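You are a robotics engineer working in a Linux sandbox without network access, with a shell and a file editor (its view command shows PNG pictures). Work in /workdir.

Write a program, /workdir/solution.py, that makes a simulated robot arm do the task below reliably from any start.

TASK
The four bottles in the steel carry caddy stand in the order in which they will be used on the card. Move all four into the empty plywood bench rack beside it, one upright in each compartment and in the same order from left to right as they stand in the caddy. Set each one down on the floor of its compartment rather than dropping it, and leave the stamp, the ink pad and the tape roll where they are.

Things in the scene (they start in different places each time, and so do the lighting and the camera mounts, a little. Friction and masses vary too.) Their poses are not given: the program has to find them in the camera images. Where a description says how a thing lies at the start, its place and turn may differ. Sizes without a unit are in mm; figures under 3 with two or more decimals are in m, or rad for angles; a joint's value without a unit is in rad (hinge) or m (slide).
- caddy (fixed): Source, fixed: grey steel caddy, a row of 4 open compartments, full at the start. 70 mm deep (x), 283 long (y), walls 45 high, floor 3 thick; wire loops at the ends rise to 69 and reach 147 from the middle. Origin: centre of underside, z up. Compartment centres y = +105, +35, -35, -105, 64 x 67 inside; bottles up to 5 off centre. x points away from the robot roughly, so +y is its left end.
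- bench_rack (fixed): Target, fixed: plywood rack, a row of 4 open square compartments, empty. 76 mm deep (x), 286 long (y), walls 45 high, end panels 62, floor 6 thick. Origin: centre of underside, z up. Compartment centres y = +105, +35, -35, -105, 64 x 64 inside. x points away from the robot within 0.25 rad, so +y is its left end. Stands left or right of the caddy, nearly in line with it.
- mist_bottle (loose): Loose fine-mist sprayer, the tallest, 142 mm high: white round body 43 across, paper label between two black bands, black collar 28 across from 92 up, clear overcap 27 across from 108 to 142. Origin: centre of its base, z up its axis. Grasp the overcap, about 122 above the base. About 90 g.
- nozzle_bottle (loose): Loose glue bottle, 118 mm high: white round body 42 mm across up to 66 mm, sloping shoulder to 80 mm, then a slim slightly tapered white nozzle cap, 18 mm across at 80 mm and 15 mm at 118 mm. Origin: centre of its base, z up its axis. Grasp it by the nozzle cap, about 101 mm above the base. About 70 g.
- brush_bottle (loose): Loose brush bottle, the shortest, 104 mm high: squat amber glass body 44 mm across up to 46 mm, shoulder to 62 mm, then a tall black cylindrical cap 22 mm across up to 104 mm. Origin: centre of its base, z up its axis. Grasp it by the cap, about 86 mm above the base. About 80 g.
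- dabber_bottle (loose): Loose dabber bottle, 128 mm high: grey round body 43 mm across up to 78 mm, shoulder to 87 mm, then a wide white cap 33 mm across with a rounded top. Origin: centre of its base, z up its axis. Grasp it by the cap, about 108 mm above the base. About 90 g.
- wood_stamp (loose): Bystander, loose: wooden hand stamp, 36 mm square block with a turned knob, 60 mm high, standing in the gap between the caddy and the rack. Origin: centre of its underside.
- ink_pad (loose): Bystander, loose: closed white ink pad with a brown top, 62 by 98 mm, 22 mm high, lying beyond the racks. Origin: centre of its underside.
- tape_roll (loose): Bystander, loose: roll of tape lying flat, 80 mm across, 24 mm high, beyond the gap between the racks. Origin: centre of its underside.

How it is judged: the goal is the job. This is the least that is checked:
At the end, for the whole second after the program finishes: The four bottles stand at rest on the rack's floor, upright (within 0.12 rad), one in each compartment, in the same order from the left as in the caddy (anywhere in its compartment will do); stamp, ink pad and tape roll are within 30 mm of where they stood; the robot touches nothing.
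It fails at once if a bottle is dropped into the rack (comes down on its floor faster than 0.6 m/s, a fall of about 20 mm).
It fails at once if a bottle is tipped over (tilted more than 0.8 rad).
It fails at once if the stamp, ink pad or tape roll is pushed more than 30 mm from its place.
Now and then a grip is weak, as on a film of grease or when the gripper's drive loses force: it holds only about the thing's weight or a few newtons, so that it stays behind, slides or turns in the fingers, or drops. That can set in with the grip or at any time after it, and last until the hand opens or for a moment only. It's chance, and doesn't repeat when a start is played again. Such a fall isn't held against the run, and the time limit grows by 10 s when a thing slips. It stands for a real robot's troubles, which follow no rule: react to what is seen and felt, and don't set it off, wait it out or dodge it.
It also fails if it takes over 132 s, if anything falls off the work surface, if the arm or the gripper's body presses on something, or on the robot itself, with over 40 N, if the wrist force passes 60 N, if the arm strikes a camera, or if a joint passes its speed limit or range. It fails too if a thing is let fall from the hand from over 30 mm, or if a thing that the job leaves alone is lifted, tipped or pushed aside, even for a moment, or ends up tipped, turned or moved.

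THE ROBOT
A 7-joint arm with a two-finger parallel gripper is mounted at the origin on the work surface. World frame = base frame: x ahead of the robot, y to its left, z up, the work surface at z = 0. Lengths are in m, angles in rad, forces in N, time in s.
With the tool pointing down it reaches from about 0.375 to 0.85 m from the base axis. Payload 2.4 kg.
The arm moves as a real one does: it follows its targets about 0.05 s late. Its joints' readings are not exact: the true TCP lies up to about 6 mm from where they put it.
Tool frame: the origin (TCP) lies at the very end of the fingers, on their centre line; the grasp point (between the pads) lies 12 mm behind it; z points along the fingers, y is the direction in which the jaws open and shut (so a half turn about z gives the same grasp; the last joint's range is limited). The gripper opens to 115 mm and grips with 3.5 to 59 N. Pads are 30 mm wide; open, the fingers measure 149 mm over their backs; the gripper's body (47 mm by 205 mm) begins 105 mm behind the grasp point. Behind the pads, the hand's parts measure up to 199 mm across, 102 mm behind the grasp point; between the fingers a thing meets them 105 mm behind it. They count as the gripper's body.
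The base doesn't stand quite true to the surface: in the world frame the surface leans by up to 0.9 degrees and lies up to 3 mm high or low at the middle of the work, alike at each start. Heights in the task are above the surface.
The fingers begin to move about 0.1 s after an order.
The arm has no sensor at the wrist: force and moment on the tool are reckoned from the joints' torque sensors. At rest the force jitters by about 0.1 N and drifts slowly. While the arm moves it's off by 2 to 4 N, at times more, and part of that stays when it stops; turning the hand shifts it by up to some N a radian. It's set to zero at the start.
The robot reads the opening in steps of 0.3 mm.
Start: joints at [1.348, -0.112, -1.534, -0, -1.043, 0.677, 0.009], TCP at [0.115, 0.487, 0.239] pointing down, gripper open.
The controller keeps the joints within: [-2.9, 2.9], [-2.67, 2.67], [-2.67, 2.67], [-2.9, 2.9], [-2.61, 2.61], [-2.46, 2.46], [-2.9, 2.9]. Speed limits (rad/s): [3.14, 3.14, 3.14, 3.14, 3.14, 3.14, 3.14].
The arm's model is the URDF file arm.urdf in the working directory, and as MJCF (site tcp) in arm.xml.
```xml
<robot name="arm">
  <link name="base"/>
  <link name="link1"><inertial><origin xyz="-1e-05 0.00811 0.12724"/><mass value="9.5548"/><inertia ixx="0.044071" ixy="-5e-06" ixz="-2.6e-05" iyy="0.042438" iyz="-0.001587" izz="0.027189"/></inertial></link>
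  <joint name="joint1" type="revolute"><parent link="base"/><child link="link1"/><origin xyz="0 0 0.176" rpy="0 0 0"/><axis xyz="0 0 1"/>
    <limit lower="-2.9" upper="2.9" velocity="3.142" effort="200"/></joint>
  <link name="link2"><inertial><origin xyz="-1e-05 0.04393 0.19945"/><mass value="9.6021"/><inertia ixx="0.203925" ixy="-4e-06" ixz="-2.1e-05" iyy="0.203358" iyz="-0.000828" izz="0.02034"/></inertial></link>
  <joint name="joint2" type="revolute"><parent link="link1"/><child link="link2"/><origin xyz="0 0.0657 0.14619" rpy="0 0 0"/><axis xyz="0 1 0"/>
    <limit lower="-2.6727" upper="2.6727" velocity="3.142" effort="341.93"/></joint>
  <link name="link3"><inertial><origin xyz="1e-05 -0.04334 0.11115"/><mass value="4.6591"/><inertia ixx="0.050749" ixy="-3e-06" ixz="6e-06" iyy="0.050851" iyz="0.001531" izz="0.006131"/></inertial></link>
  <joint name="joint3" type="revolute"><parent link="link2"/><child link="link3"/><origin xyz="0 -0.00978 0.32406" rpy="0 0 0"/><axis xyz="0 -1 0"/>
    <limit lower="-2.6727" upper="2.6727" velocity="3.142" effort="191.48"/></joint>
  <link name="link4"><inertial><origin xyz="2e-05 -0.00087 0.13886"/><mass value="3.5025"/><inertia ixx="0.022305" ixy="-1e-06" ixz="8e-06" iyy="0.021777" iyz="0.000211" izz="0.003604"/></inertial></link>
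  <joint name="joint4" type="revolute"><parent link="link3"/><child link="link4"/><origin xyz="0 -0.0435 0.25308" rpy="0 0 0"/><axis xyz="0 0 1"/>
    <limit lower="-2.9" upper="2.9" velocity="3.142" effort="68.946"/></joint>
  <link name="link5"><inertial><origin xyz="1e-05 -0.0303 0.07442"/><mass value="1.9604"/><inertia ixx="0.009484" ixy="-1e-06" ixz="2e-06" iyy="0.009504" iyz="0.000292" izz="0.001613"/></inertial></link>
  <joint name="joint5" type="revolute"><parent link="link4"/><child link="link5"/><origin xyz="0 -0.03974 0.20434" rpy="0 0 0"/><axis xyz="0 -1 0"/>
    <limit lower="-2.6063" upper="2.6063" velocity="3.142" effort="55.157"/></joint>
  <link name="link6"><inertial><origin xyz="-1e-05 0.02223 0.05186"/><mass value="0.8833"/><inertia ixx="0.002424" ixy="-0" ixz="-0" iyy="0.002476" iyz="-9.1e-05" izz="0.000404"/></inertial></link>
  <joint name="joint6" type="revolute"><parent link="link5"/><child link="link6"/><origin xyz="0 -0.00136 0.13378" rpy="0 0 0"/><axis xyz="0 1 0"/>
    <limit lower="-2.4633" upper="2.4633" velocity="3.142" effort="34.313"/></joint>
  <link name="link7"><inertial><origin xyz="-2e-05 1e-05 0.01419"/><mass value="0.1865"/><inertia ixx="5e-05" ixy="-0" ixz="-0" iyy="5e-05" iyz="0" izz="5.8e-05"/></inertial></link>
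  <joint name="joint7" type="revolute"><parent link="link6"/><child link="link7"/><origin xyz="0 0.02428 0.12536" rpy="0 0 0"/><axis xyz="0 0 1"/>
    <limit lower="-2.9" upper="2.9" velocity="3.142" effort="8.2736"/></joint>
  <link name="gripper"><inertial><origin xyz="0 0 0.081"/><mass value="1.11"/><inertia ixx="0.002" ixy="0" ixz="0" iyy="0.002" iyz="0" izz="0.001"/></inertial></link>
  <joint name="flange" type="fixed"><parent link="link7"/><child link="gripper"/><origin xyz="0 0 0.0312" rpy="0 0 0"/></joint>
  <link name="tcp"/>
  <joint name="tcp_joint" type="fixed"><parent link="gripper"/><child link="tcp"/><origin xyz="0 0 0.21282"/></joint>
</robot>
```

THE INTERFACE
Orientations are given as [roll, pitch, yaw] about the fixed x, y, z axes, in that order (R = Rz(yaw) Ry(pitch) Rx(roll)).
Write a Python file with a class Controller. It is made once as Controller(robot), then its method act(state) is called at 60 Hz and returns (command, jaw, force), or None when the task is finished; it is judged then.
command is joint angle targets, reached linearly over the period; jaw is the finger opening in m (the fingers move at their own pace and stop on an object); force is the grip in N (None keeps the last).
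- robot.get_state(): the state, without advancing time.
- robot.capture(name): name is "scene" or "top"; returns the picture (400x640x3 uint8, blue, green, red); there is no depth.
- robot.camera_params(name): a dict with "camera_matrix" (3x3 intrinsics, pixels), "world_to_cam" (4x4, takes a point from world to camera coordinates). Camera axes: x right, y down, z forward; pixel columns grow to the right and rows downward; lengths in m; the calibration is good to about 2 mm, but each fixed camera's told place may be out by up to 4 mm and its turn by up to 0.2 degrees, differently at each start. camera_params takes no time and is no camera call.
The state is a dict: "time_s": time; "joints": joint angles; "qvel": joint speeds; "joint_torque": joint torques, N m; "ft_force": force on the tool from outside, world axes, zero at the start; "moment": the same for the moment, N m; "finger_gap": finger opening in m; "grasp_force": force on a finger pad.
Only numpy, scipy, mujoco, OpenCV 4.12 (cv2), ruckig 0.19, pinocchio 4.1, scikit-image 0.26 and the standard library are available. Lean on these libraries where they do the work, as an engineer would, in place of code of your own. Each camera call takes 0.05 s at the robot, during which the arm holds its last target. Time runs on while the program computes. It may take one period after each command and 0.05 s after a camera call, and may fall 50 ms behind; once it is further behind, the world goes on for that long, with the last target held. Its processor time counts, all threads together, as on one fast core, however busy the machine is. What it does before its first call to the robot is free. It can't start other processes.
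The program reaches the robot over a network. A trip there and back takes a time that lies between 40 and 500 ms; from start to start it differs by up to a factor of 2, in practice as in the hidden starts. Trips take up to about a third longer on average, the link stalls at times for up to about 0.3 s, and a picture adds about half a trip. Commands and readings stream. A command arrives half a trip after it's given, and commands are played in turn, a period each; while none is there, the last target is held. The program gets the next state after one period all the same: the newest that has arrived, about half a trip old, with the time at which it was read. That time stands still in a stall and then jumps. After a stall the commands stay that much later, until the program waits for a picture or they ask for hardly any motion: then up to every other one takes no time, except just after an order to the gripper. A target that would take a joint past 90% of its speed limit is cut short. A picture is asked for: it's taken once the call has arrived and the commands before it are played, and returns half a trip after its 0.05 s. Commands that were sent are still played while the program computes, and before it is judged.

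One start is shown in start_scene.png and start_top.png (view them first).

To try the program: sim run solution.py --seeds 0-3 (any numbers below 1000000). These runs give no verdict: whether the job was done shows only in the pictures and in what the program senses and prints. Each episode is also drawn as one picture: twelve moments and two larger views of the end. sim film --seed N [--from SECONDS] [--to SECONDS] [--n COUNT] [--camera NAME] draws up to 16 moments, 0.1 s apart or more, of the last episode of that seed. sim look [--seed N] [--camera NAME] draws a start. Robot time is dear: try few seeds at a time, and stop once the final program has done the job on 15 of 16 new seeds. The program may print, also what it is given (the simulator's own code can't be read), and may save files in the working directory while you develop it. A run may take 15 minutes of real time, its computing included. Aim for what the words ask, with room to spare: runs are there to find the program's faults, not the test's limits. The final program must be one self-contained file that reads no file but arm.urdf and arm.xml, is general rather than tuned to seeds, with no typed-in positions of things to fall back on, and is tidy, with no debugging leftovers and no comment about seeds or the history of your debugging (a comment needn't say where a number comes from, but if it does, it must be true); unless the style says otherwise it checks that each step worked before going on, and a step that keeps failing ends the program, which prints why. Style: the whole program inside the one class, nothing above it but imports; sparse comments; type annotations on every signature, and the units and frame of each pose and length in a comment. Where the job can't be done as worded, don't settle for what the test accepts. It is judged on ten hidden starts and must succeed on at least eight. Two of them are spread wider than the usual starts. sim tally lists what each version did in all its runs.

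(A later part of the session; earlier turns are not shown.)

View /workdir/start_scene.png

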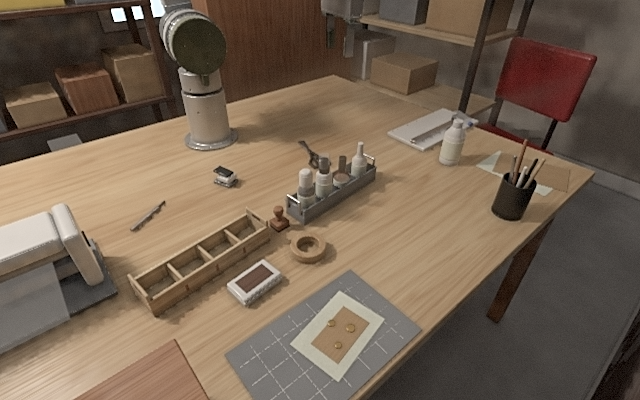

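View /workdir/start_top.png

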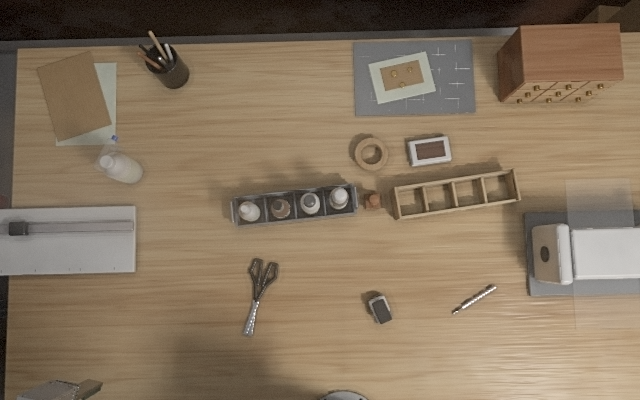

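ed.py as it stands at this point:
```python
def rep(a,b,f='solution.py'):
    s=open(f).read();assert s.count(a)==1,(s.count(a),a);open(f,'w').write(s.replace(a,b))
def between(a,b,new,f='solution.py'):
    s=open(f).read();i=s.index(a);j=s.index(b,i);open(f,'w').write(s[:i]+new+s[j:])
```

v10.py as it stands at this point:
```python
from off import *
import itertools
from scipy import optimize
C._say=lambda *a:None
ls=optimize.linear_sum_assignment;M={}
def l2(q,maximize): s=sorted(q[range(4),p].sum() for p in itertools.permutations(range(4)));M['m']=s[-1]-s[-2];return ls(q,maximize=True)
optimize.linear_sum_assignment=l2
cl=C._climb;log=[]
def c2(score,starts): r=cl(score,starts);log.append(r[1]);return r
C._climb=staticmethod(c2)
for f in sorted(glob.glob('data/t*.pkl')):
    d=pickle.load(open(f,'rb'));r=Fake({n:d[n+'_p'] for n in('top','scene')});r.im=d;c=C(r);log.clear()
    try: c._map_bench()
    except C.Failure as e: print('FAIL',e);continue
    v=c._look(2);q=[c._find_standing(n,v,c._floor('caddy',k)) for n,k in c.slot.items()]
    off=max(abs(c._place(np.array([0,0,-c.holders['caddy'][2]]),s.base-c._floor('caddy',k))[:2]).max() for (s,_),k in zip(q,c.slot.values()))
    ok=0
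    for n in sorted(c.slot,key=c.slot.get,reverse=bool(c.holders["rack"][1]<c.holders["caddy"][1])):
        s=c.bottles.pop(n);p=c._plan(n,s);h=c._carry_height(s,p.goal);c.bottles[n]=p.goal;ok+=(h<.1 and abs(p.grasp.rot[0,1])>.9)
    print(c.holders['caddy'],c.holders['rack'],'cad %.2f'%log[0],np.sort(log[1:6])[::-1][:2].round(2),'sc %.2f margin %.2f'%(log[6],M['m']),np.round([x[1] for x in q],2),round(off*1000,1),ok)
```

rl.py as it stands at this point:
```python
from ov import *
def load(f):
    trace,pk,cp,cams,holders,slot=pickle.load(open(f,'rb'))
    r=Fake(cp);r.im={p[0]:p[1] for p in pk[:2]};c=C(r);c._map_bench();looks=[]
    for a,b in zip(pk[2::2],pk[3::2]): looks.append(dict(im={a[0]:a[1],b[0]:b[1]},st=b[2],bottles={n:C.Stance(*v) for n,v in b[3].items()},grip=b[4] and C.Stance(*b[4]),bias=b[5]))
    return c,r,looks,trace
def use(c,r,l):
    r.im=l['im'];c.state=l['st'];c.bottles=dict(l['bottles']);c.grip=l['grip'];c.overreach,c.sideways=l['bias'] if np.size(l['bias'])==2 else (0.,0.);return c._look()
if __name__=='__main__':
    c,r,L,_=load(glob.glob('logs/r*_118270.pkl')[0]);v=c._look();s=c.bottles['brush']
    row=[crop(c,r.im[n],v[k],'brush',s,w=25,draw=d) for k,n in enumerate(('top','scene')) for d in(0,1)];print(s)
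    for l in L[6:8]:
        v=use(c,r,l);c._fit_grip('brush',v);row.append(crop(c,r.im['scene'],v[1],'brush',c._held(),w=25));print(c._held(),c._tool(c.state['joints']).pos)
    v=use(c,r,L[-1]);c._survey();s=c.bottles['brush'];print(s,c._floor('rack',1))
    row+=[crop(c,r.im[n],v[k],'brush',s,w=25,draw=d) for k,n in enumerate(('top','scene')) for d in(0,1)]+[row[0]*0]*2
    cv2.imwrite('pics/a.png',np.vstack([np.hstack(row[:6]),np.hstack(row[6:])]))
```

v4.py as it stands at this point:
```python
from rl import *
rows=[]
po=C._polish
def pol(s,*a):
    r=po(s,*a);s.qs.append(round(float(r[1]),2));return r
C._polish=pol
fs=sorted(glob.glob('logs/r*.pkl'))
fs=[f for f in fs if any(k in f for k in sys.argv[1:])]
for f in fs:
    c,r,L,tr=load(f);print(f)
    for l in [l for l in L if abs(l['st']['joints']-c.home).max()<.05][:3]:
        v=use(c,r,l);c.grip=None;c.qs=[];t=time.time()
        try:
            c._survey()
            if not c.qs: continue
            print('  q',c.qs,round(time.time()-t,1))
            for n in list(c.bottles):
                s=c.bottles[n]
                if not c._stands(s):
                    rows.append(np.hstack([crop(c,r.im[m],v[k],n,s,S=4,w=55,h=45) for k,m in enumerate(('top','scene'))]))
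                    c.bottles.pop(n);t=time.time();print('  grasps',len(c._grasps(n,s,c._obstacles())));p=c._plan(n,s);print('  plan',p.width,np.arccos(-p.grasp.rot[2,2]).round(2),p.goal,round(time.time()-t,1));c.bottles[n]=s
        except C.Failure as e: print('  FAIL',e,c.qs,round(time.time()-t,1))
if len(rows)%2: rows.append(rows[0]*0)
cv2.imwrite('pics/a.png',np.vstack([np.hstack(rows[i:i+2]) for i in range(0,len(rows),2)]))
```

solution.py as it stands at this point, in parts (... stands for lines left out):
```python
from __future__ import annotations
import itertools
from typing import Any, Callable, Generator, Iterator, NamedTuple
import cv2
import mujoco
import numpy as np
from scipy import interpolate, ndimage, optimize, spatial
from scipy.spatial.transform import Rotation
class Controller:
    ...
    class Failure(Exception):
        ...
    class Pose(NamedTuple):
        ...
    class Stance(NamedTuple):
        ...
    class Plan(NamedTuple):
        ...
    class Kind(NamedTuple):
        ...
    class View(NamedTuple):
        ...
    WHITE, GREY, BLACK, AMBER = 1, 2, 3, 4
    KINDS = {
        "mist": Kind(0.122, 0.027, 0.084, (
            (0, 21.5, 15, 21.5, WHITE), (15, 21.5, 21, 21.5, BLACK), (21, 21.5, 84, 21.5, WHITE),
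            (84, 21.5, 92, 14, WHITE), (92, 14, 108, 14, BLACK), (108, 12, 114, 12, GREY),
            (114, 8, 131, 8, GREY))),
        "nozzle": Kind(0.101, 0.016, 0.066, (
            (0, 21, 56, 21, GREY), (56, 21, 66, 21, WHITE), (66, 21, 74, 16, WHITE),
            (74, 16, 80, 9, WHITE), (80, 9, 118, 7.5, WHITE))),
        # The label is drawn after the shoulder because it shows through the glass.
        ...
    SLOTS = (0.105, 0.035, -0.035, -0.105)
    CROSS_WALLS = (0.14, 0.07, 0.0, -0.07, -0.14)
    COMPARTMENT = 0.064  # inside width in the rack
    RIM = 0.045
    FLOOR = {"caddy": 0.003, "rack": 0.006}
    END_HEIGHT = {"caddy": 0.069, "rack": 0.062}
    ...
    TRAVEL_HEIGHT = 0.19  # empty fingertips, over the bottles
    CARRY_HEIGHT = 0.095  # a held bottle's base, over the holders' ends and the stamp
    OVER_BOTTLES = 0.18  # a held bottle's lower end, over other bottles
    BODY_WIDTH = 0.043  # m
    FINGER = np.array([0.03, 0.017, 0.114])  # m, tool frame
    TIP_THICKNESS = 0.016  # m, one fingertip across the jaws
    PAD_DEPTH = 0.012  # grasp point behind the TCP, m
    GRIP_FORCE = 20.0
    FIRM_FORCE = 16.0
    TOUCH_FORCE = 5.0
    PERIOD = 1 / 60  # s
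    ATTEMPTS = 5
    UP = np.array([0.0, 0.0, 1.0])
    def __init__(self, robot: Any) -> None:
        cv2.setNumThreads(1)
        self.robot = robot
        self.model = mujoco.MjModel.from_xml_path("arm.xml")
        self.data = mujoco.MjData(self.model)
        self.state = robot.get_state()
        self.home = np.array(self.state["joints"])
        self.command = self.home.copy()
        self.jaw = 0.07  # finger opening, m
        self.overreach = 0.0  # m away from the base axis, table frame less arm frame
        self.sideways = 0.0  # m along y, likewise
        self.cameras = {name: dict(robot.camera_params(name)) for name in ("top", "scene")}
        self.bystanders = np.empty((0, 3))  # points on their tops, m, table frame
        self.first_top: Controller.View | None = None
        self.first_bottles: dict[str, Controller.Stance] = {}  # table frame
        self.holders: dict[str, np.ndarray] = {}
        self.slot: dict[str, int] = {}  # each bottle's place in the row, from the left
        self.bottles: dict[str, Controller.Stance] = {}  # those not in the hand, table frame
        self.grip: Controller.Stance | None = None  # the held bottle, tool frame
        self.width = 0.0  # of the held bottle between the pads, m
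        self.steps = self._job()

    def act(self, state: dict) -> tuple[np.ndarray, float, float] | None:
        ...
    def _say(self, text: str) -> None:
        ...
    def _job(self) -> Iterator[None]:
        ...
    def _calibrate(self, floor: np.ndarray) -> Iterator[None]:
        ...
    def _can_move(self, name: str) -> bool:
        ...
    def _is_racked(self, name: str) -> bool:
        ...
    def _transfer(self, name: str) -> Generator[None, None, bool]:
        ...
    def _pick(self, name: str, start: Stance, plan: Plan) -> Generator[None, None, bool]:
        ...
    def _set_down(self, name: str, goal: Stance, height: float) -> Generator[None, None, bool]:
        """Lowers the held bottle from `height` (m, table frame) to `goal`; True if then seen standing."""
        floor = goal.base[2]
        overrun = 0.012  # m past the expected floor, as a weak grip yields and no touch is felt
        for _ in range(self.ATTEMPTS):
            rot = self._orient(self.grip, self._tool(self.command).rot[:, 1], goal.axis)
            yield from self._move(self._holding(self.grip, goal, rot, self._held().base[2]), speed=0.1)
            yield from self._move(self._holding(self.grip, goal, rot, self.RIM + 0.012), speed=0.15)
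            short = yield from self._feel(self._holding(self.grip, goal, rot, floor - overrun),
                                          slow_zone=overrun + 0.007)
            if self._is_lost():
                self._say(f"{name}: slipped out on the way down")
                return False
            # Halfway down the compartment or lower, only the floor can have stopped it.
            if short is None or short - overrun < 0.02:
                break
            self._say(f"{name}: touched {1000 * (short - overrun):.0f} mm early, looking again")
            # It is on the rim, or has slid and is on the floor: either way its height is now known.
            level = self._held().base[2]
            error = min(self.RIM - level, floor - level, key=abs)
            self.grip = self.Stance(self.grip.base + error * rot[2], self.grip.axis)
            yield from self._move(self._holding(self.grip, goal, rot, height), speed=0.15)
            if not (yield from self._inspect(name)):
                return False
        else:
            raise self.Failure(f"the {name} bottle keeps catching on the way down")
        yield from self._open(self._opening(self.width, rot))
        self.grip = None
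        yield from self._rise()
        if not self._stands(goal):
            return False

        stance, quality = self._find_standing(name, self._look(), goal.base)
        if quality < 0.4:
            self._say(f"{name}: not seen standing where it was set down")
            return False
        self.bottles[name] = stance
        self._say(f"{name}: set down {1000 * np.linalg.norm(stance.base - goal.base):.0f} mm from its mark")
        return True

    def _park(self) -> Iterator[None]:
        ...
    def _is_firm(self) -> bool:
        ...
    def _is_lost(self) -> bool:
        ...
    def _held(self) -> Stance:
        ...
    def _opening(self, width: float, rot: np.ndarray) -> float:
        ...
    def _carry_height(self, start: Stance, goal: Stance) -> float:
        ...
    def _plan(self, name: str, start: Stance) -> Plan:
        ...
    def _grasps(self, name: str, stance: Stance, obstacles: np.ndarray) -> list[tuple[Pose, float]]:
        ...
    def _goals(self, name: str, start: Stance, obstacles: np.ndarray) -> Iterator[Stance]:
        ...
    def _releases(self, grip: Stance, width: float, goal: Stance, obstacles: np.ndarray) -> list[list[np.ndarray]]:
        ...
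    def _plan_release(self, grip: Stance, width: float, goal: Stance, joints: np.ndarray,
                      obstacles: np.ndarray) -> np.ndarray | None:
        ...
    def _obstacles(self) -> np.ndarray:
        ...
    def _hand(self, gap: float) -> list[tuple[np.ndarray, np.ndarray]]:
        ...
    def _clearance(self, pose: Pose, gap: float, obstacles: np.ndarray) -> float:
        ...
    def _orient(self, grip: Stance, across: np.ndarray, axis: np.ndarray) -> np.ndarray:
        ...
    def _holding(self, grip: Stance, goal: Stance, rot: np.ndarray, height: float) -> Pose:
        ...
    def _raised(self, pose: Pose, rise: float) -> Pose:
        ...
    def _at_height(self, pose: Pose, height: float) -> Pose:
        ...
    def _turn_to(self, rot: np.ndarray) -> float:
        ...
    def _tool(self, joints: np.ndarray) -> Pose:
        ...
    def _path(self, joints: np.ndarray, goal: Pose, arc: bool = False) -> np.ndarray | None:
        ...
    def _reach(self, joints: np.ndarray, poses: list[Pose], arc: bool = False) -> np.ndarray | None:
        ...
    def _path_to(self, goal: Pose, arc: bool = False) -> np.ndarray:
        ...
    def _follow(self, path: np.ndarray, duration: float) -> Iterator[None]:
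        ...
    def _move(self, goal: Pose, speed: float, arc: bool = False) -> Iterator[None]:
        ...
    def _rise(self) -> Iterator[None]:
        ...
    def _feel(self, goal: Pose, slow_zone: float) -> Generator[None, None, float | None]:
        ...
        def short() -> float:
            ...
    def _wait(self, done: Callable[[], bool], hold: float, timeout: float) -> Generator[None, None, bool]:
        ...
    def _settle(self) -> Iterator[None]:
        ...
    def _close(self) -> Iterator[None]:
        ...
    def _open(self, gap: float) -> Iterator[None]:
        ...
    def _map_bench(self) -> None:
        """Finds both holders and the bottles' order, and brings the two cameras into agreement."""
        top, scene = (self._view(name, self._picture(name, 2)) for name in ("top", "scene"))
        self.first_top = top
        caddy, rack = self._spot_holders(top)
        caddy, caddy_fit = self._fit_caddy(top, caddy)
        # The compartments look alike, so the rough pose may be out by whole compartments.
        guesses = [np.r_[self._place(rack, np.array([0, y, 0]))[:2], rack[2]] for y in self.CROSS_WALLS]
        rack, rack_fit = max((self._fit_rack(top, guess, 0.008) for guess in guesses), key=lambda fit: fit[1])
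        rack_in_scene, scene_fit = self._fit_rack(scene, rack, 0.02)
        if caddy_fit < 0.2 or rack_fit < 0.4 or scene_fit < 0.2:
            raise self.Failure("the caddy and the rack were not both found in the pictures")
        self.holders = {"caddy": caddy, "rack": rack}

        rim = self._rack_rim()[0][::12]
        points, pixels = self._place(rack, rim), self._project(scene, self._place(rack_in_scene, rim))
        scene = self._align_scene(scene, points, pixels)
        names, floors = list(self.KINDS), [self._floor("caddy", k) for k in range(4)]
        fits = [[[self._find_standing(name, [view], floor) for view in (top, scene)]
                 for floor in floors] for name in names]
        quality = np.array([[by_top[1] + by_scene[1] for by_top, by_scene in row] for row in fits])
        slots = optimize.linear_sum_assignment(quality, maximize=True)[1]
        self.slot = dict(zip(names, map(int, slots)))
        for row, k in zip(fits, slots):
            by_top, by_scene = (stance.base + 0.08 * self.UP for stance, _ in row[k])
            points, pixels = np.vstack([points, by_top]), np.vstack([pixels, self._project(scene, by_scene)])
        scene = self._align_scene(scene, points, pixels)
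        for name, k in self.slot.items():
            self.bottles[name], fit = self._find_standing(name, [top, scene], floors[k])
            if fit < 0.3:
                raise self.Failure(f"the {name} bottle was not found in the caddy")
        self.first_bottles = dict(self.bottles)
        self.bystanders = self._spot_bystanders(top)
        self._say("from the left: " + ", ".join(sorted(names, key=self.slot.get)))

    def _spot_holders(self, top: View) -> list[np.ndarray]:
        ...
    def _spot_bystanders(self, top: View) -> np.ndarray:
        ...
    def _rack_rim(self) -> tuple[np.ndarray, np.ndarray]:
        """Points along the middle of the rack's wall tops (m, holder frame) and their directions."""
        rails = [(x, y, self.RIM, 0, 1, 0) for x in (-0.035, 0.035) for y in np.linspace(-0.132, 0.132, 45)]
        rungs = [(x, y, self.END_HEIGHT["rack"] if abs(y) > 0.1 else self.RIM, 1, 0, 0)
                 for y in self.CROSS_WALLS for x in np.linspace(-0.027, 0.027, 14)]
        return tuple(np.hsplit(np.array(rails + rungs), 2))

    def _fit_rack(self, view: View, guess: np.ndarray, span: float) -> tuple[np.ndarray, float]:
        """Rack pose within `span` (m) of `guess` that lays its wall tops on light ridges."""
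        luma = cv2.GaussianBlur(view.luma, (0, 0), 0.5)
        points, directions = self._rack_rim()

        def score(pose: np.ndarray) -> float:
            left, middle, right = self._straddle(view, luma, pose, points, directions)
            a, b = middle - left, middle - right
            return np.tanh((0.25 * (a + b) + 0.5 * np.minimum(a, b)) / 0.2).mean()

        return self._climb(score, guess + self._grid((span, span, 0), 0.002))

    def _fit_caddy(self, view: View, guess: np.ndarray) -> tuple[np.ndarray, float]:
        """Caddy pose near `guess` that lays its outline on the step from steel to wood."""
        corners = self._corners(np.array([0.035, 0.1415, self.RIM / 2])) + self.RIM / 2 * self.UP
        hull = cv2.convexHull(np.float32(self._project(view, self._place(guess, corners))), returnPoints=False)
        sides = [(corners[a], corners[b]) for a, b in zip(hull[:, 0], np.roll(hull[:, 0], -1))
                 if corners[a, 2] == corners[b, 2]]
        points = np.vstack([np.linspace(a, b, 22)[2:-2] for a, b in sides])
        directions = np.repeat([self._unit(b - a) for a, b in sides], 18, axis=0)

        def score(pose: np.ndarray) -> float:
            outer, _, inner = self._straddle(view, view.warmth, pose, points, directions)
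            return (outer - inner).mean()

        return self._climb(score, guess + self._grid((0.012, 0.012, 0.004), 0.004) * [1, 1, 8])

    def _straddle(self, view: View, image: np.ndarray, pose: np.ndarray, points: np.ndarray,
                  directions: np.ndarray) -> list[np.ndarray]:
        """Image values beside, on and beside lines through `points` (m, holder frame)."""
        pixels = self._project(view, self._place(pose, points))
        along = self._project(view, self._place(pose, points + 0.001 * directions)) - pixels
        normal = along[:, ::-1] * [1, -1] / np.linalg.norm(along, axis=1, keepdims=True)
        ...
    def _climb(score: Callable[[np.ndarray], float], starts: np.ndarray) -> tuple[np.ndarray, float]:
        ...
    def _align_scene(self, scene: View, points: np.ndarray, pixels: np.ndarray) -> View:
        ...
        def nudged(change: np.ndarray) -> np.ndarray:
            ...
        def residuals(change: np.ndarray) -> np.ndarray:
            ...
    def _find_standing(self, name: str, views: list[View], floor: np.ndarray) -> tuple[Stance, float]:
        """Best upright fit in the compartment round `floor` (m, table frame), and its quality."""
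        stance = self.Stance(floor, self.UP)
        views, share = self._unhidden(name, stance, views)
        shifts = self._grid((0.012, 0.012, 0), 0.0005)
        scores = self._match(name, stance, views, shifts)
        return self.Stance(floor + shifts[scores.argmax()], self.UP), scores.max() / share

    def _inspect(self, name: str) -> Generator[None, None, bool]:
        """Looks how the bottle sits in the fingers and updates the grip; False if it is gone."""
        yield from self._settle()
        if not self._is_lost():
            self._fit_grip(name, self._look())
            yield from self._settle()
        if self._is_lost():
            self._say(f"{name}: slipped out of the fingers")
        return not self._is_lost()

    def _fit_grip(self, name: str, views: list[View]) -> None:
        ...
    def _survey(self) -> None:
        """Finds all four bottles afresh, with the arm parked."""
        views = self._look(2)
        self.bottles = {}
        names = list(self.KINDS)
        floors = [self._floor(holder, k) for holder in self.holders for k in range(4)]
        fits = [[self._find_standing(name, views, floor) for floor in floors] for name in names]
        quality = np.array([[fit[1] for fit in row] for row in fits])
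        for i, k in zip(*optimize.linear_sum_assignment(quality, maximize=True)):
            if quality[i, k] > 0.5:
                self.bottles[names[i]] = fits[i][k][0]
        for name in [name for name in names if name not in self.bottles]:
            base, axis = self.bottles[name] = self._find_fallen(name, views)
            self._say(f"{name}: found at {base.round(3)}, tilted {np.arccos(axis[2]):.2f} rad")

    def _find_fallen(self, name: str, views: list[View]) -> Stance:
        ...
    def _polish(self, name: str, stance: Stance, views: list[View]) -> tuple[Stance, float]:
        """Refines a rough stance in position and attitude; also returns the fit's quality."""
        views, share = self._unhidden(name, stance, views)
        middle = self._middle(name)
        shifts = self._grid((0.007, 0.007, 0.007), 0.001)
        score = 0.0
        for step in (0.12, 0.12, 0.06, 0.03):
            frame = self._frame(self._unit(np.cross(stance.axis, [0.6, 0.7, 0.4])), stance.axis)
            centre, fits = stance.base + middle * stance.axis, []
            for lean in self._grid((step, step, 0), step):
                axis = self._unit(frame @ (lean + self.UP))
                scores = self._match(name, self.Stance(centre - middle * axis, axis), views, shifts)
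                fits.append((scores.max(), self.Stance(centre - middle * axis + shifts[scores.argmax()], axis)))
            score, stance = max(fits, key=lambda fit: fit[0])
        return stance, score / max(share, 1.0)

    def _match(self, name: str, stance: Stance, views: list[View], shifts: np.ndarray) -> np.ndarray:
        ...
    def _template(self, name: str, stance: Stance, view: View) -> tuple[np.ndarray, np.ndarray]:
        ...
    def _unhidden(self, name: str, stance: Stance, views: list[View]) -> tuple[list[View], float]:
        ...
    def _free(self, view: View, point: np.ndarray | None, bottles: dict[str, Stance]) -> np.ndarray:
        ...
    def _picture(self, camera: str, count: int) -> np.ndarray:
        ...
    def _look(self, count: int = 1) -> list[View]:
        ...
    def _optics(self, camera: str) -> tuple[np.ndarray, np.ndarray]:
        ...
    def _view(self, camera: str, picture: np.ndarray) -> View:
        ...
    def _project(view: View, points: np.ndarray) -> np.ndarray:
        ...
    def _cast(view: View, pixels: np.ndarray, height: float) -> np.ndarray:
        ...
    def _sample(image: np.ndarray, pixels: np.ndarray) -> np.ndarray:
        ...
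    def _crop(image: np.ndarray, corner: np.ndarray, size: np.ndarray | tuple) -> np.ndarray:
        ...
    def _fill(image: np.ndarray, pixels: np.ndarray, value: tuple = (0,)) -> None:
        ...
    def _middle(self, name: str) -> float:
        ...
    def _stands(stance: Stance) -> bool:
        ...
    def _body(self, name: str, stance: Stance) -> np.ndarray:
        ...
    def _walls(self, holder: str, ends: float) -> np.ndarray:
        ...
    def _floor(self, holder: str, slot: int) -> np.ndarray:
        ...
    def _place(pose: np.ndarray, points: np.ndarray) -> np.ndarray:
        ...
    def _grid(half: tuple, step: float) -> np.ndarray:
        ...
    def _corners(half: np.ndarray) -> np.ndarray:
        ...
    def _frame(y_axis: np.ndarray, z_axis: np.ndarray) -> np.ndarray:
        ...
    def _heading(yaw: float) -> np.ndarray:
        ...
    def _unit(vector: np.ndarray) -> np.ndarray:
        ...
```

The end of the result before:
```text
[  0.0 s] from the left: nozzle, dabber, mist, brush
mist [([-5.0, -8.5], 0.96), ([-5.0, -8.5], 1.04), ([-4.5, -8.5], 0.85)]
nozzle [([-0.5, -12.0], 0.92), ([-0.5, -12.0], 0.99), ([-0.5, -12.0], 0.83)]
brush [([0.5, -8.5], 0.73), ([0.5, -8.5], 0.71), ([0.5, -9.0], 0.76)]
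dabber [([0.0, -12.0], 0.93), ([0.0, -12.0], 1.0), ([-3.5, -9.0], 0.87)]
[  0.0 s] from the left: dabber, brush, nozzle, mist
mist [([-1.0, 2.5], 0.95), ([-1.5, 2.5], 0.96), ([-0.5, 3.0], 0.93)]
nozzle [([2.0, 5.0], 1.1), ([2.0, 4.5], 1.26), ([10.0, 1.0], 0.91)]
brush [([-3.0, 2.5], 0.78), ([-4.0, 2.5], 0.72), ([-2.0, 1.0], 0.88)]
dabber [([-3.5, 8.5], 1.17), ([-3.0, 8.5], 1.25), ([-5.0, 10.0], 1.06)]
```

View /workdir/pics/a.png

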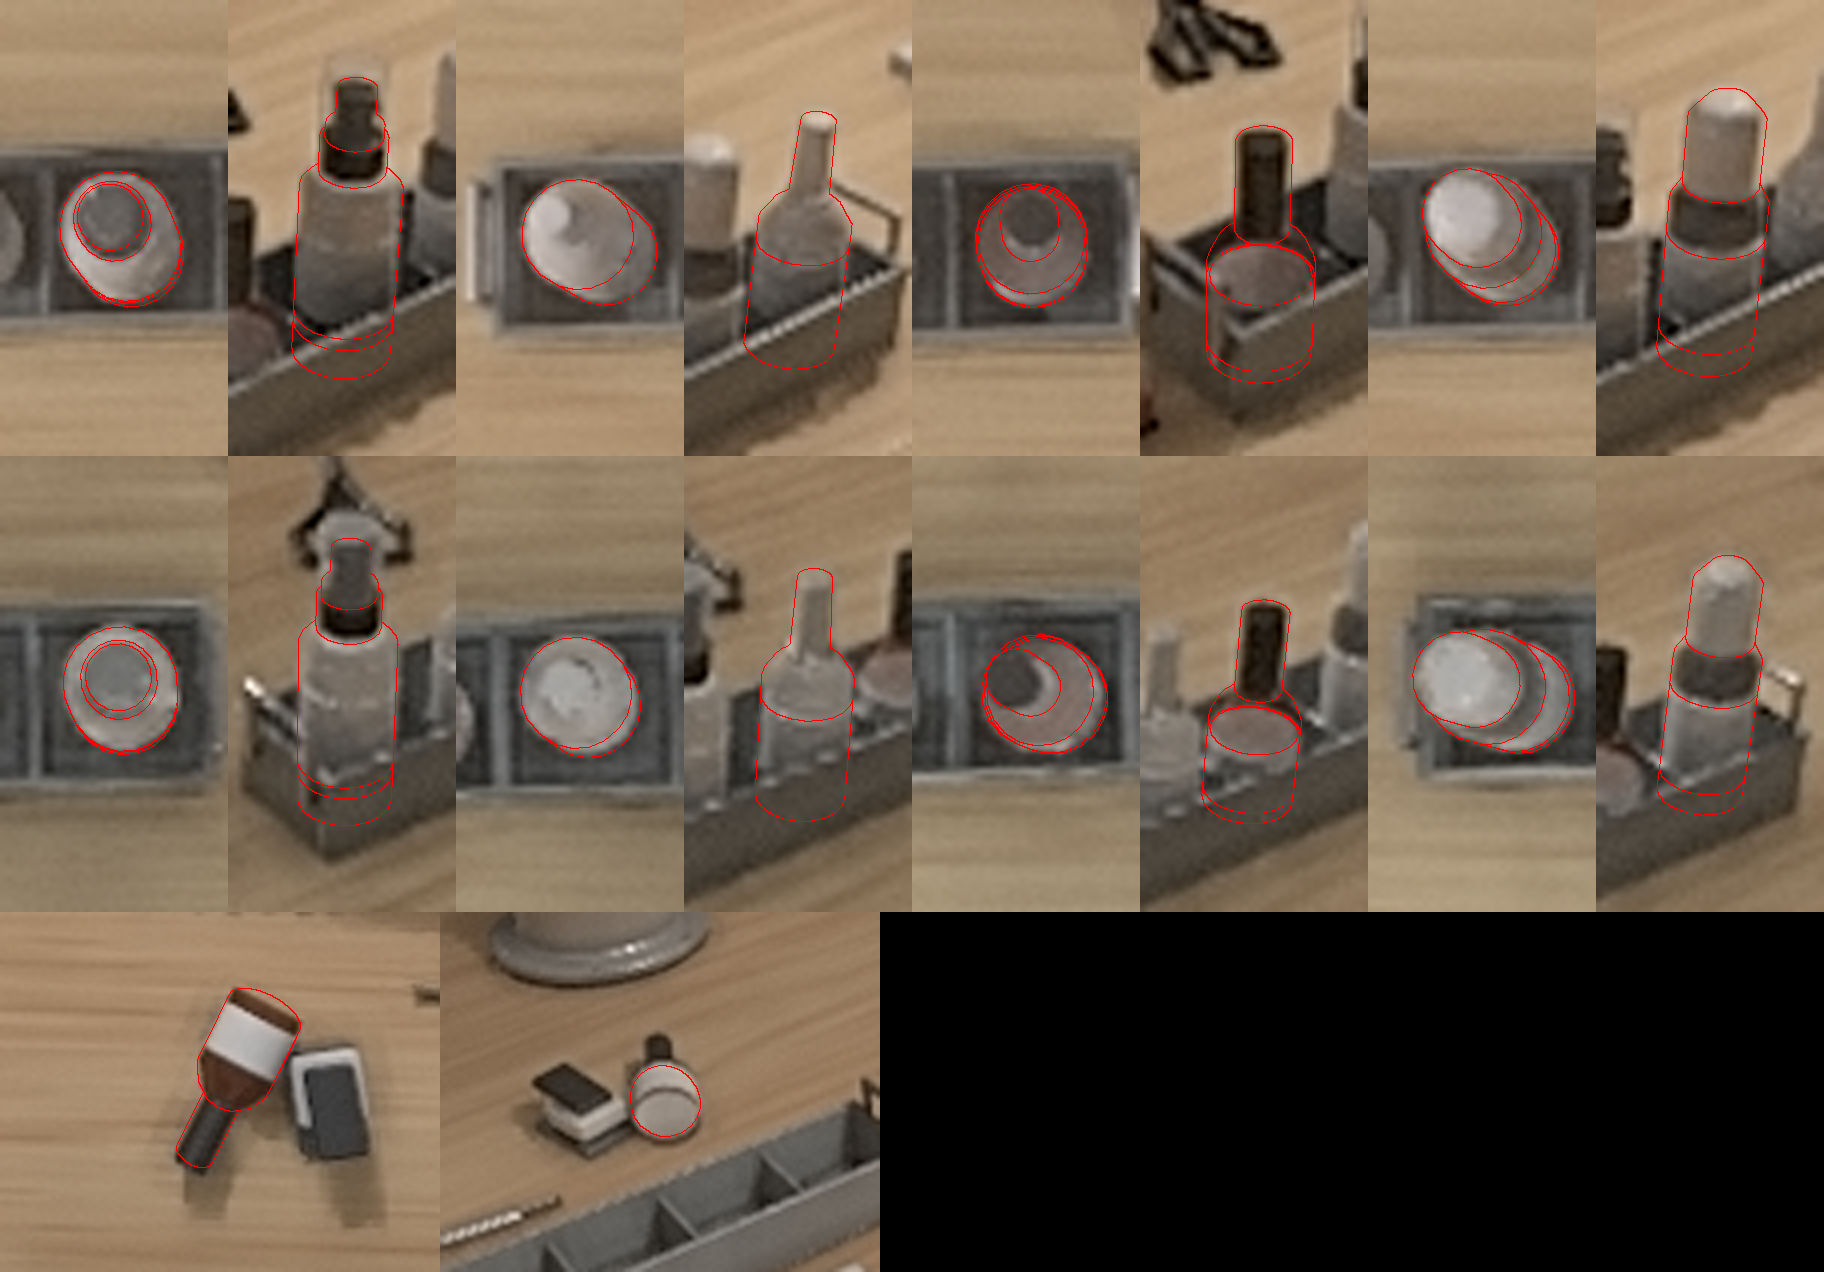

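```bash
cd /workdir; export OMP_NUM_THREADS=1 OPENBLAS_NUM_THREADS=1; python - <<'E'
from ed import *
between('    def _fit_rack(','    def _fit_caddy','''    def _fit_rack(self, view: View, guess: np.ndarray, span: float) -> tuple[np.ndarray, float]:
        """Rack pose within `span` (m) of `guess` that lays its wall tops on light ridges."""
        luma = cv2.GaussianBlur(view.luma, (0, 0), 0.5)
        points, directions = self._rack_rim()
        return self._climb(lambda pose: self._ridges(view, luma, pose, points, directions),
                           guess + self._grid((span, span, 0), 0.002))

''')
rep('''lays its outline on the step from steel to wood."""''','''lays its outline on the step from steel to wood, its dividers on ridges."""''')
rep('''
        def score(pose: np.ndarray) -> float:
            outer, _, inner = self._straddle(view, view.warmth, pose, points, directions)
            return (outer - inner).mean()

        return self._climb(score, guess + self._grid((0.012, 0.012, 0.004), 0.004) * [1, 1, 8])
''','''        dividers = np.array([(x, y, self.RIM) for y in self.CROSS_WALLS[1:-1] for x in np.linspace(-0.03, 0.03, 14)])

        def score(pose: np.ndarray) -> float:
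            outer, _, inner = self._straddle(view, view.warmth, pose, points, directions)
            return (outer - inner).mean() + 0.15 * self._ridges(view, view.luma, pose, dividers, self._heading(0))

        return self._climb(score, guess + self._grid((0.012, 0.018, 0.003), 0.003) * [1, 1, 8])

    def _ridges(self, view: View, luma: np.ndarray, pose: np.ndarray, points: np.ndarray,
                directions: np.ndarray) -> float:
        """How clearly, up to 1, lines through `points` (m, holder frame) are lighter than both their sides."""
        left, middle, right = self._straddle(view, luma, pose, points, directions)
        a, b = middle - left, middle - right
        return np.tanh((0.25 * (a + b) + 0.5 * np.minimum(a, b)) / 0.2).mean()
''')
rep("shifts = self._grid((0.012, 0.012, 0), 0.0005)","shifts = self._grid((0.015, 0.015, 0), 0.0005)")
rep('''        self.first_bottles: dict[str, Controller.Stance] = {}  # table frame
''','''        self.first_bottles: dict[str, Controller.Stance] = {}  # table frame
        self.first_quality: dict[str, float] = {}
''')
rep('''            self.bottles[name], fit = self._find_standing(name, [top, scene], floors[k])
            if fit < 0.3:''','''            self.bottles[name], self.first_quality[name] = self._find_standing(name, [top, scene], floors[k])
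            if self.first_quality[name] < 0.3:''')
rep('''        stance, quality = self._find_standing(name, self._look(), goal.base)
        if quality < 0.4:
''','''        views = self._look()
        stance = self._confirm(name, views, *self._find_standing(name, views, goal.base))
        if stance is None or not self._stands(stance):
''')
rep('''            if quality[i, k] > 0.5:
                self.bottles[names[i]] = fits[i][k][0]
''','''            if stance := self._confirm(names[i], views, *fits[i][k]):
                self.bottles[names[i]] = stance
''')
rep('''    def _inspect(''','''    def _confirm(self, name: str, views: list[View], stance: Stance, quality: float) -> Stance | None:
        """Keeps an upright fit, unless it is too poor (None) or the bottle fits better leaning on a wall."""
        if quality < 0.55 * self.first_quality[name]:
            return None
        seen, share = self._unhidden(name, stance, views)
        shifts = self._grid((0.014, 0.014, 0), 0.002)
        leaning = []
        for yaw in np.arange(12) * np.pi / 6:
            axis = self._unit(self.UP + 0.45 * self._heading(yaw))
            lean = self.Stance(stance.base + 0.009 * self.UP - 0.04 * axis * [1, 1, 0], axis)
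            scores = self._match(name, lean, seen, shifts) / share
            leaning.append((scores.max(), lean._replace(base=lean.base + shifts[scores.argmax()])))
        score, lean = max(leaning, key=lambda fit: fit[0])
        if score > quality:
            lean = self._polish(name, lean, views)[0]
            if lean.axis[2] < np.cos(0.2):
                return lean
        return stance

    def _inspect(''')
rep('''                scores = self._match(name, self.Stance(centre - middle * axis, axis), views, shifts)
                fits.append((scores.max(), self.Stance(centre - middle * axis + shifts[scores.argmax()], axis)))
''','''                trial = self.Stance(centre - middle * axis, axis)
                sunk = np.maximum(0, -0.004 - self._body(name, trial)[..., 2].min() - shifts[:, 2])  # m
                scores = self._match(name, trial, views, shifts) - 40 * sunk
                fits.append((scores.max(), trial._replace(base=trial.base + shifts[scores.argmax()])))
''')
E
python v10.py | awk '{print $(NF-1), $NF}' | sort -n | tail -4; python v4.py r223385525 r222873897 r222901683
cat > v12.py <<'E'
from rl import *
C._say=lambda *a:None;n_=b=0
for f in sorted(glob.glob('logs/r*.pkl')):
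    c,r,L,tr=load(f)
    for l in L:
        if l['grip'] is None and abs(l['st']['joints']-c.home).max()>.05:
            v=use(c,r,l);n=[n for n in c.KINDS if n not in l['bottles']][0];fit=c._find_standing(n,v,c._floor('rack',c.slot[n]));s=c._confirm(n,v,*fit);n_+=1
            if s is None or not c._stands(s): print(f,n,fit[1],s)
print(n_)
E
python v12.py
cat > fault.py <<'E'

Dev = Controller
class Controller(Dev):
    "Eases the hand open for a moment, to exercise the recovery."
    def __init__(s, robot):
        super().__init__(robot); s.done=set(); s.left=0; s.cur=None
        rng=np.random.default_rng(abs(round(s.cp['top']['world_to_cam'][0,3]*1e7)))
        s.frac=rng.uniform(0.0,1.0); s.n=int(rng.integers(2,4))
    def _transfer(s,name):
        s.cur=name; s.y0=s.bottles[name].base[1]; s.y1=s._floor('rack',s.slot[name])[1]
        s.nth=sum(s._is_racked(n) for n in s.bottles)
        return (yield from super()._transfer(name))
    def FAULT(s,r):
        if s.cur and s.grip is not None and s.nth not in s.done:
            p=s._tool(s.command).pos; u=(p[1]-s.y0)/(s.y1-s.y0); z=p[2]-s.grip.base[2]
            hit=[(z>0.06,s.n),(u>0.6,s.n),(u>0.98 and z<0.06,s.n),(u>(0.995 if s.frac>.5 else -1) and z>0.09,14)][s.nth]
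            if hit[0]: s.done.add(s.nth); s.left=hit[1]; s._say(f"   INJECT {s.left} ticks {s.cur} u={u:.2f} z={z:.3f}")
        if s.left:
            s.left-=1; return r[0],s.width+.003,r[2]
        return r
E
cat solution.py devtail.py > dev.py; cat dev.py fault.py > devf.py; time sim run devf.py --seeds 12-15
```

```text
5.9 4
6.0 4
6.1 4
7.1 4
[  0.0 s] from the left: brush, mist, nozzle, dabber
logs/r222873897_404799.pkl
[ 49.5 s] mist: found at [0.606 0.039 0.023], tilted 1.56 rad
  q [0.9, 0.9, 0.6, 0.65] 5.6
  grasps 6
  plan 0.027 0.78 Stance(base=array([ 0.571, -0.146,  0.006]), axis=array([0., 0., 1.])) 0.5
[  0.0 s] from the left: mist, dabber, nozzle, brush
logs/r222901683_276813.pkl
[ 61.2 s] brush: found at [ 0.351 -0.169  0.023], tilted 1.60 rad
  q [0.8, 0.86, 0.44, 0.51] 5.2
  grasps 24
  plan 0.043 0.04 Stance(base=array([0.662, 0.277, 0.021]), axis=array([ 0.308, -0.951,  0.   ])) 0.6
[  0.0 s] from the left: mist, dabber, nozzle, brush
logs/r223385525_276813.pkl
[ 51.7 s] brush: found at [ 0.322 -0.115  0.021], tilted 1.61 rad
  q [0.64, 0.82, 0.51, 0.49] 5.0
  grasps 24
  FAIL no room to grip the brush bottle where it is [0.64, 0.82, 0.51, 0.49] 1.2
57
seed 12: stopped at 142.01 s: out of time (142.01 s, 9.73 s of it while the program computed)
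  peaks (forces smoothed over 0.04 s; joint_speed as a share of its limit): {'wrist_N': 17.07, 'joint_speed': 0.57}
  printed:
    [  0.0 s] from the left: mist, dabber, nozzle, brush
    [  9.1 s]    short=25.2 fz=2.5
    [ 11.7 s]    short=23.3 fz=0.1
    [ 13.4 s] the arm is off the cameras by [5.6 2.5] mm
    [ 17.6 s]    INJECT 3 ticks brush u=-0.00 z=0.061
    [ 18.3 s] brush: slipped out of the fingers
    [ 20.6 s]    survey {'mist': [18.0, 379.0, -3.0], 'nozzle': [21.0, 375.0, -3.0], 'brush': [36.0, 378.0, 7.0], 'dabber': [23.0, 376.0, -3.0]}
    [ 20.6 s]    plan width=0.022 pick_tilt=0.32 goal=[ 0.485 -0.211  0.006] [0. 0. 1.]
    [ 31.4 s]    brush grip d=[-0.2  2.   3.2] ang=-0.26 gap=21.4 F=20
    [ 34.4 s]    brush grip d=[-1.   0.   0.3] ang=-0.26 gap=21.4 F=20
    [ 39.7 s]    short=15.5 fz=12.1
    [ 40.8 s] brush: set down 8 mm from its mark
    [ 46.6 s] nozzle: slipped out of the fingers
    [ 48.9 s]    survey {'mist': [18.0, 379.0, -3.0], 'nozzle': [21.0, 376.0, -3.0], 'brush': [-4.0, -6.0, 0.0], 'dabber': [23.0, 376.0, -3.0]}
    [ 55.8 s]    nozzle grip d=[-1. -2.  1.] ang=-0.00 gap=15.6 F=20
    [ 57.0 s]    INJECT 3 ticks nozzle u=0.61 z=0.095
    [ 58.1 s] nozzle: slipped out of the fingers
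    [ 60.9 s] nozzle: found at [ 0.501 -0.081  0.067], tilted 1.75 rad
    [ 60.9 s]    survey {'mist': [18.0, 379.0, -3.0], 'brush': [-5.0, -7.0, 0.0], 'dabber': [23.0, 376.0, -3.0], 'nozzle': [5.0, 61.0, 61.0]}
    [ 60.9 s]    plan width=0.043 pick_tilt=0.71 goal=[ 0.62 -0.34  0.  ] [0. 0. 1.]
    [ 73.7 s]    nozzle grip d=[-0.7 -0.   2.7] ang=0.86 gap=41.4 F=20
    [ 77.2 s]    nozzle grip d=[ 9.3  2.  -7.8] ang=0.86 gap=41.4 F=20
    [ 82.6 s]    short=19.3 fz=7.7
    [ 84.3 s] nozzle: set down 1 mm from its mark
    [ 90.2 s]    nozzle grip d=[-0.  1. -2.] ang=-0.00 gap=15.6 F=20
    [ 92.0 s]    nozzle grip d=[ 1. -0.  1.] ang=-0.00 gap=15.6 F=20
    [ 96.4 s]    short=10.8 fz=8.1
    [ 97.6 s] nozzle: set down 3 mm from its mark
    [103.3 s]    dabber grip d=[ 0.  0. -1.] ang=0.00 gap=32.3 F=20
    [105.6 s]    dabber grip d=[-3.  2. -2.] ang=0.00 gap=32.3 F=20
    [106.5 s]    INJECT 3 ticks dabber u=1.01 z=0.059
    [107.2 s]    short=None fz=0.4
    [107.2 s] dabber: slipped out on the way down
    [110.1 s] dabber: found at [ 0.507 -0.077  0.017], tilted 0.44 rad
    [110.1 s]    survey {'mist': [18.0, 378.0, -3.0], 'nozzle': [3.0, -2.0, 0.0], 'brush': [-6.0, -6.0, 0.0], 'dabber': [2.0, -4.0, 11.0]}
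    [110.1 s]    plan width=0.033 pick_tilt=0.18 goal=[ 0.505 -0.073  0.006] [0. 0. 1.]
    [121.4 s]    dabber grip d=[ 0.7 -0.   1.2] ang=0.26 gap=32.3 F=20
    [123.7 s]    dabber grip d=[ 0. -0. -0.] ang=0.26 gap=32.3 F=20
    [128.9 s]    short=14.7 fz=12.0
    [129.9 s] dabber: set down 5 mm from its mark
    [135.5 s]    mist grip d=[ 1.  0. -1.] ang=-0.00 gap=26.6 F=20
    [137.5 s]    INJECT 14 ticks mist u=1.00 z=0.095
    [137.8 s] mist: hard to see in the hand, going on by touch
    [137.8 s]    mist grip d=[0. 0. 0.] ang=-0.00 gap=29.9 F=0
    [138.2 s] mist: slipped out of the fingers
    [140.4 s] mist: found at [0.527 0.009 0.026], tilted 0.87 rad
    [140.4 s]    survey {'nozzle': [2.0, -3.0, 0.0], 'brush': [-6.0, -6.0, 0.0], 'dabber': [1.0, 1.0, 0.0], 'mist': [12.0, 12.0, 20.0]}
    [140.4 s]    plan width=0.027 pick_tilt=0.61 goal=[ 0.515 -0.003  0.006] [0. 0. 1.]
seed 13: stopped at 142.01 s: out of time (142.01 s, 16.15 s of it while the program computed)
  peaks (forces smoothed over 0.04 s; joint_speed as a share of its limit): {'wrist_N': 33.44, 'joint_speed': 0.61}
  printed:
    [  0.0 s] from the left: brush, mist, dabber, nozzle
    [  8.6 s]    short=27.3 fz=1.1
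    [ 11.3 s]    short=23.6 fz=-0.1
    [ 13.1 s] the arm is off the cameras by [7.7 2.6] mm
    [ 17.3 s]    INJECT 2 ticks nozzle u=-0.00 z=0.060
    [ 18.2 s] nozzle: slipped out of the fingers
    [ 20.7 s]    survey {'mist': [-2.0, 383.0, -3.0], 'nozzle': [14.0, 381.0, -3.0], 'brush': [-9.0, 391.0, -3.0], 'dabber': [-4.0, 385.0, -3.0]}
    [ 27.6 s] nozzle: poor grip, 16 mm and 4 N
    [ 30.1 s]    nozzle grip d=[ 0. -0.  1.] ang=-0.00 gap=15.6 F=20
    [ 32.3 s]    nozzle grip d=[-5. -1. -1.] ang=-0.00 gap=15.6 F=20
    [ 37.2 s]    short=11.1 fz=15.4
    [ 38.4 s] nozzle: set down 0 mm from its mark
    [ 43.9 s] dabber: poor grip, 33 mm and 3 N
    [ 46.5 s]    dabber grip d=[ 0.  2. -0.] ang=0.00 gap=32.3 F=20
    [ 47.8 s]    INJECT 2 ticks dabber u=0.61 z=0.095
    [ 48.7 s] dabber: slipped out of the fingers
    [ 51.8 s] dabber: found at [ 0.405 -0.217  0.066], tilted 1.60 rad
    [ 51.8 s]    survey {'mist': [-2.0, 383.0, -3.0], 'nozzle': [-1.0, -2.0, 0.0], 'brush': [-9.0, 391.0, -3.0], 'dabber': [-55.0, 19.0, 60.0]}
    [ 51.8 s]    plan width=0.043 pick_tilt=0.04 goal=[0.665 0.238 0.022] [ 0.3 -1.   0. ]
    [ 64.2 s]    dabber grip d=[-0. -0.  1.] ang=-1.00 gap=42.5 F=20
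    [ 67.0 s]    dabber grip d=[-4. -3.  1.] ang=-1.00 gap=42.5 F=20
    [ 71.5 s]    short=13.5 fz=9.6
    [ 75.7 s] dabber: found at [0.667 0.24  0.023], tilted 1.57 rad
    [ 75.7 s]    survey {'mist': [-2.0, 383.0, -3.0], 'nozzle': [0.0, 0.0, 0.0], 'brush': [-9.0, 391.0, -3.0], 'dabber': [208.0, 476.0, 17.0]}
    [ 75.7 s]    plan width=0.043 pick_tilt=0.53 goal=[ 0.459 -0.236  0.006] [0. 0. 1.]
    [ 88.0 s]    dabber grip d=[-0.  2.  0.] ang=0.86 gap=42.2 F=20
    [ 91.2 s]    dabber grip d=[-0.  0.  0.] ang=0.86 gap=42.2 F=20
    [ 97.0 s]    short=13.6 fz=7.3
    [ 98.2 s] dabber: set down 0 mm from its mark
    [104.2 s]    mist grip d=[ 0.  1. -0.] ang=-0.00 gap=26.6 F=20
    [106.4 s]    mist grip d=[-3.  1. -2.] ang=-0.00 gap=26.6 F=20
    [107.3 s]    INJECT 2 ticks mist u=1.01 z=0.059
    [107.9 s]    short=None fz=-1.5
    [107.9 s] mist: slipped out on the way down
    [111.1 s]    survey {'mist': [-3.0, 0.0, 0.0], 'nozzle': [0.0, -1.0, 0.0], 'brush': [-9.0, 391.0, -3.0], 'dabber': [0.0, 0.0, 0.0]}
    [117.6 s]    INJECT 14 ticks brush u=-0.00 z=0.091
    [118.1 s]    brush grip d=[9. 0. 0.] ang=0.00 gap=24.9 F=0
    [118.7 s] brush: slipped out of the fingers
    [121.0 s] brush: found at [0.453 0.052 0.041], tilted 1.43 rad
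    [121.0 s]    survey {'mist': [-3.0, 0.0, 0.0], 'nozzle': [-1.0, -1.0, 0.0], 'dabber': [0.0, 0.0, 0.0], 'brush': [-25.0, 149.0, 35.0]}
    [121.0 s]    plan width=0.022 pick_tilt=0.65 goal=[ 0.479 -0.097  0.006] [0. 0. 1.]
    [131.8 s] brush: poor grip, 3 mm and 17 N
    [132.9 s] brush: poor grip, 3 mm and 17 N
    [137.1 s] brush: found at [0.454 0.051 0.042], tilted 1.45 rad
    [137.1 s]    survey {'mist': [-3.0, 0.0, 0.0], 'nozzle': [-1.0, -1.0, 0.0], 'dabber': [0.0, 0.0, 0.0], 'brush': [-24.0, 148.0, 36.0]}
    [137.1 s]    plan width=0.022 pick_tilt=0.67 goal=[ 0.479 -0.097  0.006] [0. 0. 1.]
seed 14: ran (95.31 s, 5.53 s of it while the program computed)
  peaks (forces smoothed over 0.04 s; joint_speed as a share of its limit): {'wrist_N': 15.92, 'joint_speed': 0.51}
  printed:
    [  0.0 s] from the left: brush, nozzle, mist, dabber
    [  8.8 s]    short=23.0 fz=3.5
    [ 11.7 s]    short=23.5 fz=-0.4
    [ 13.5 s] the arm is off the cameras by [2.5 3.9] mm
    [ 17.8 s]    INJECT 3 ticks brush u=0.00 z=0.061
    [ 18.5 s] brush: slipped out of the fingers
    [ 21.5 s]    survey {'mist': [20.0, -377.0, -3.0], 'nozzle': [23.0, -382.0, -3.0], 'brush': [28.0, -377.0, -3.0], 'dabber': [23.0, -376.0, -3.0]}
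    [ 29.1 s]    brush grip d=[-1.  1.  0.] ang=-0.00 gap=21.4 F=20
    [ 31.4 s]    brush grip d=[-3.  1.  0.] ang=-0.00 gap=21.4 F=20
    [ 36.6 s]    short=13.3 fz=7.5
    [ 37.9 s] brush: set down 1 mm from its mark
    [ 43.7 s]    nozzle grip d=[-0.  0. -1.] ang=-0.00 gap=15.6 F=20
    [ 45.0 s]    INJECT 3 ticks nozzle u=0.62 z=0.095
    [ 46.1 s] nozzle: slipped out of the fingers
    [ 48.2 s]    survey {'mist': [20.0, -377.0, -3.0], 'nozzle': [3.0, -78.0, 14.0], 'brush': [0.0, 1.0, 0.0], 'dabber': [23.0, -376.0, -3.0]}
    [ 48.2 s]    plan width=0.016 pick_tilt=0.49 goal=[0.53  0.335 0.006] [0. 0. 1.]
    [ 57.9 s]    nozzle grip d=[ 1.9 -0.  -0.5] ang=-0.26 gap=15.6 F=20
    [ 60.5 s]    nozzle grip d=[-2.4 -1.  -1.4] ang=-0.26 gap=15.6 F=20
    [ 65.6 s]    short=14.9 fz=9.3
    [ 66.6 s] nozzle: set down 4 mm from its mark
    [ 72.8 s]    mist grip d=[-1. -0. -1.] ang=0.00 gap=26.6 F=20
    [ 74.9 s]    mist grip d=[-1. -1. -5.] ang=0.00 gap=26.6 F=20
    [ 75.9 s]    INJECT 3 ticks mist u=1.00 z=0.060
    [ 76.6 s]    short=None fz=-0.3
    [ 76.6 s] mist: slipped out on the way down
    [ 79.0 s]    survey {'mist': [1.0, 3.0, 0.0], 'nozzle': [2.0, -3.0, 0.0], 'brush': [1.0, 2.0, 0.0], 'dabber': [23.0, -376.0, -3.0]}
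    [ 87.1 s]    dabber grip d=[-1.  1.  0.] ang=-0.00 gap=32.3 F=20
    [ 89.1 s]    INJECT 14 ticks dabber u=1.00 z=0.095
    [ 89.4 s]    dabber grip d=[-2. -1. 32.] ang=-0.00 gap=35.9 F=0
    [ 89.8 s] dabber: slipped out of the fingers
    [ 92.1 s]    survey {'mist': [1.0, 2.0, 0.0], 'nozzle': [2.0, -3.0, 0.0], 'brush': [1.0, 2.0, 0.0], 'dabber': [-1.0, 2.0, 12.0]}
    [ 92.1 s] stopped: no room to grip the dabber bottle where it is
    /workdir/logs/r224450182_101698.pkl
seed 15: ran (98.87 s, 7.25 s of it while the program computed)
  peaks (forces smoothed over 0.04 s; joint_speed as a share of its limit): {'wrist_N': 24.74, 'joint_speed': 0.57}
  printed:
    [  0.0 s] from the left: nozzle, brush, mist, dabber
    [  9.2 s]    short=23.7 fz=9.4
    [ 12.6 s]    short=22.0 fz=2.8
    [ 14.3 s] the arm is off the cameras by [3.9 1.5] mm
    [ 18.4 s]    INJECT 2 ticks nozzle u=-0.00 z=0.060
    [ 19.0 s] nozzle: slipped out of the fingers
    [ 21.8 s]    survey {'mist': [-41.0, -373.0, -3.0], 'nozzle': [-42.0, -370.0, -3.0], 'brush': [-43.0, -372.0, -3.0], 'dabber': [-44.0, -371.0, -3.0]}
    [ 29.8 s]    nozzle grip d=[-1.  0.  1.] ang=-0.00 gap=15.6 F=20
    [ 32.1 s]    nozzle grip d=[-1. -1. -1.] ang=-0.00 gap=15.6 F=20
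    [ 37.3 s]    short=14.6 fz=16.0
    [ 38.5 s] nozzle: set down 2 mm from its mark
    [ 44.2 s]    brush grip d=[-1.  1.  0.] ang=-0.00 gap=21.4 F=20
    [ 45.6 s]    INJECT 2 ticks brush u=0.62 z=0.095
    [ 46.5 s] brush: slipped out of the fingers
    [ 48.8 s] brush: found at [0.559 0.084 0.025], tilted 0.93 rad
    [ 48.8 s]    survey {'mist': [-41.0, -373.0, -3.0], 'nozzle': [-1.0, 1.0, 0.0], 'dabber': [-44.0, -371.0, -3.0], 'brush': [-14.0, -87.0, 19.0]}
    [ 48.8 s]    plan width=0.022 pick_tilt=0.41 goal=[0.573 0.171 0.006] [0. 0. 1.]
    [ 60.5 s]    brush grip d=[-0.  0. -0.] ang=-0.50 gap=21.4 F=20
    [ 62.7 s]    brush grip d=[-1.7 -1.   1. ] ang=-0.50 gap=21.4 F=20
    [ 68.6 s]    short=6.9 fz=14.5
    [ 69.8 s] brush: set down 4 mm from its mark
    [ 75.8 s]    mist grip d=[ 0.  0. -1.] ang=0.00 gap=26.6 F=20
    [ 78.1 s]    mist grip d=[-2. -0. -1.] ang=0.00 gap=26.6 F=20
    [ 79.0 s]    INJECT 2 ticks mist u=0.99 z=0.059
    [ 79.5 s]    short=None fz=0.2
    [ 79.5 s] mist: slipped out on the way down
    [ 82.0 s]    survey {'mist': [-4.0, -1.0, 0.0], 'nozzle': [-1.0, 1.0, 0.0], 'brush': [0.0, 1.0, 0.0], 'dabber': [-44.0, -371.0, -3.0]}
    [ 90.4 s]    dabber grip d=[ 0.  0. -1.] ang=0.00 gap=32.3 F=20
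    [ 92.3 s]    INJECT 14 ticks dabber u=1.00 z=0.095
    [ 92.8 s]    dabber grip d=[-6. -1. 29.] ang=0.00 gap=33.4 F=0
    [ 93.3 s] dabber: slipped out of the fingers
    [ 95.8 s]    survey {'mist': [-4.0, -1.0, 0.0], 'nozzle': [-1.0, 1.0, 0.0], 'brush': [0.0, 1.0, 0.0], 'dabber': [-1.0, 0.0, 13.0]}
    [ 95.8 s] stopped: no room to grip the dabber bottle where it is
    /workdir/logs/r224481562_357492.pkl
seed 12 drawn, picture: /workdir/pics/film_79_12.png
seed 13 drawn, picture: /workdir/pics/film_79_13.png
seed 14 drawn, picture: /workdir/pics/film_79_14.png
seed 15 drawn, picture: /workdir/pics/film_79_15.png
4 run

real	5m2.670s
user	0m0.026s
sys	0m0.011s
```

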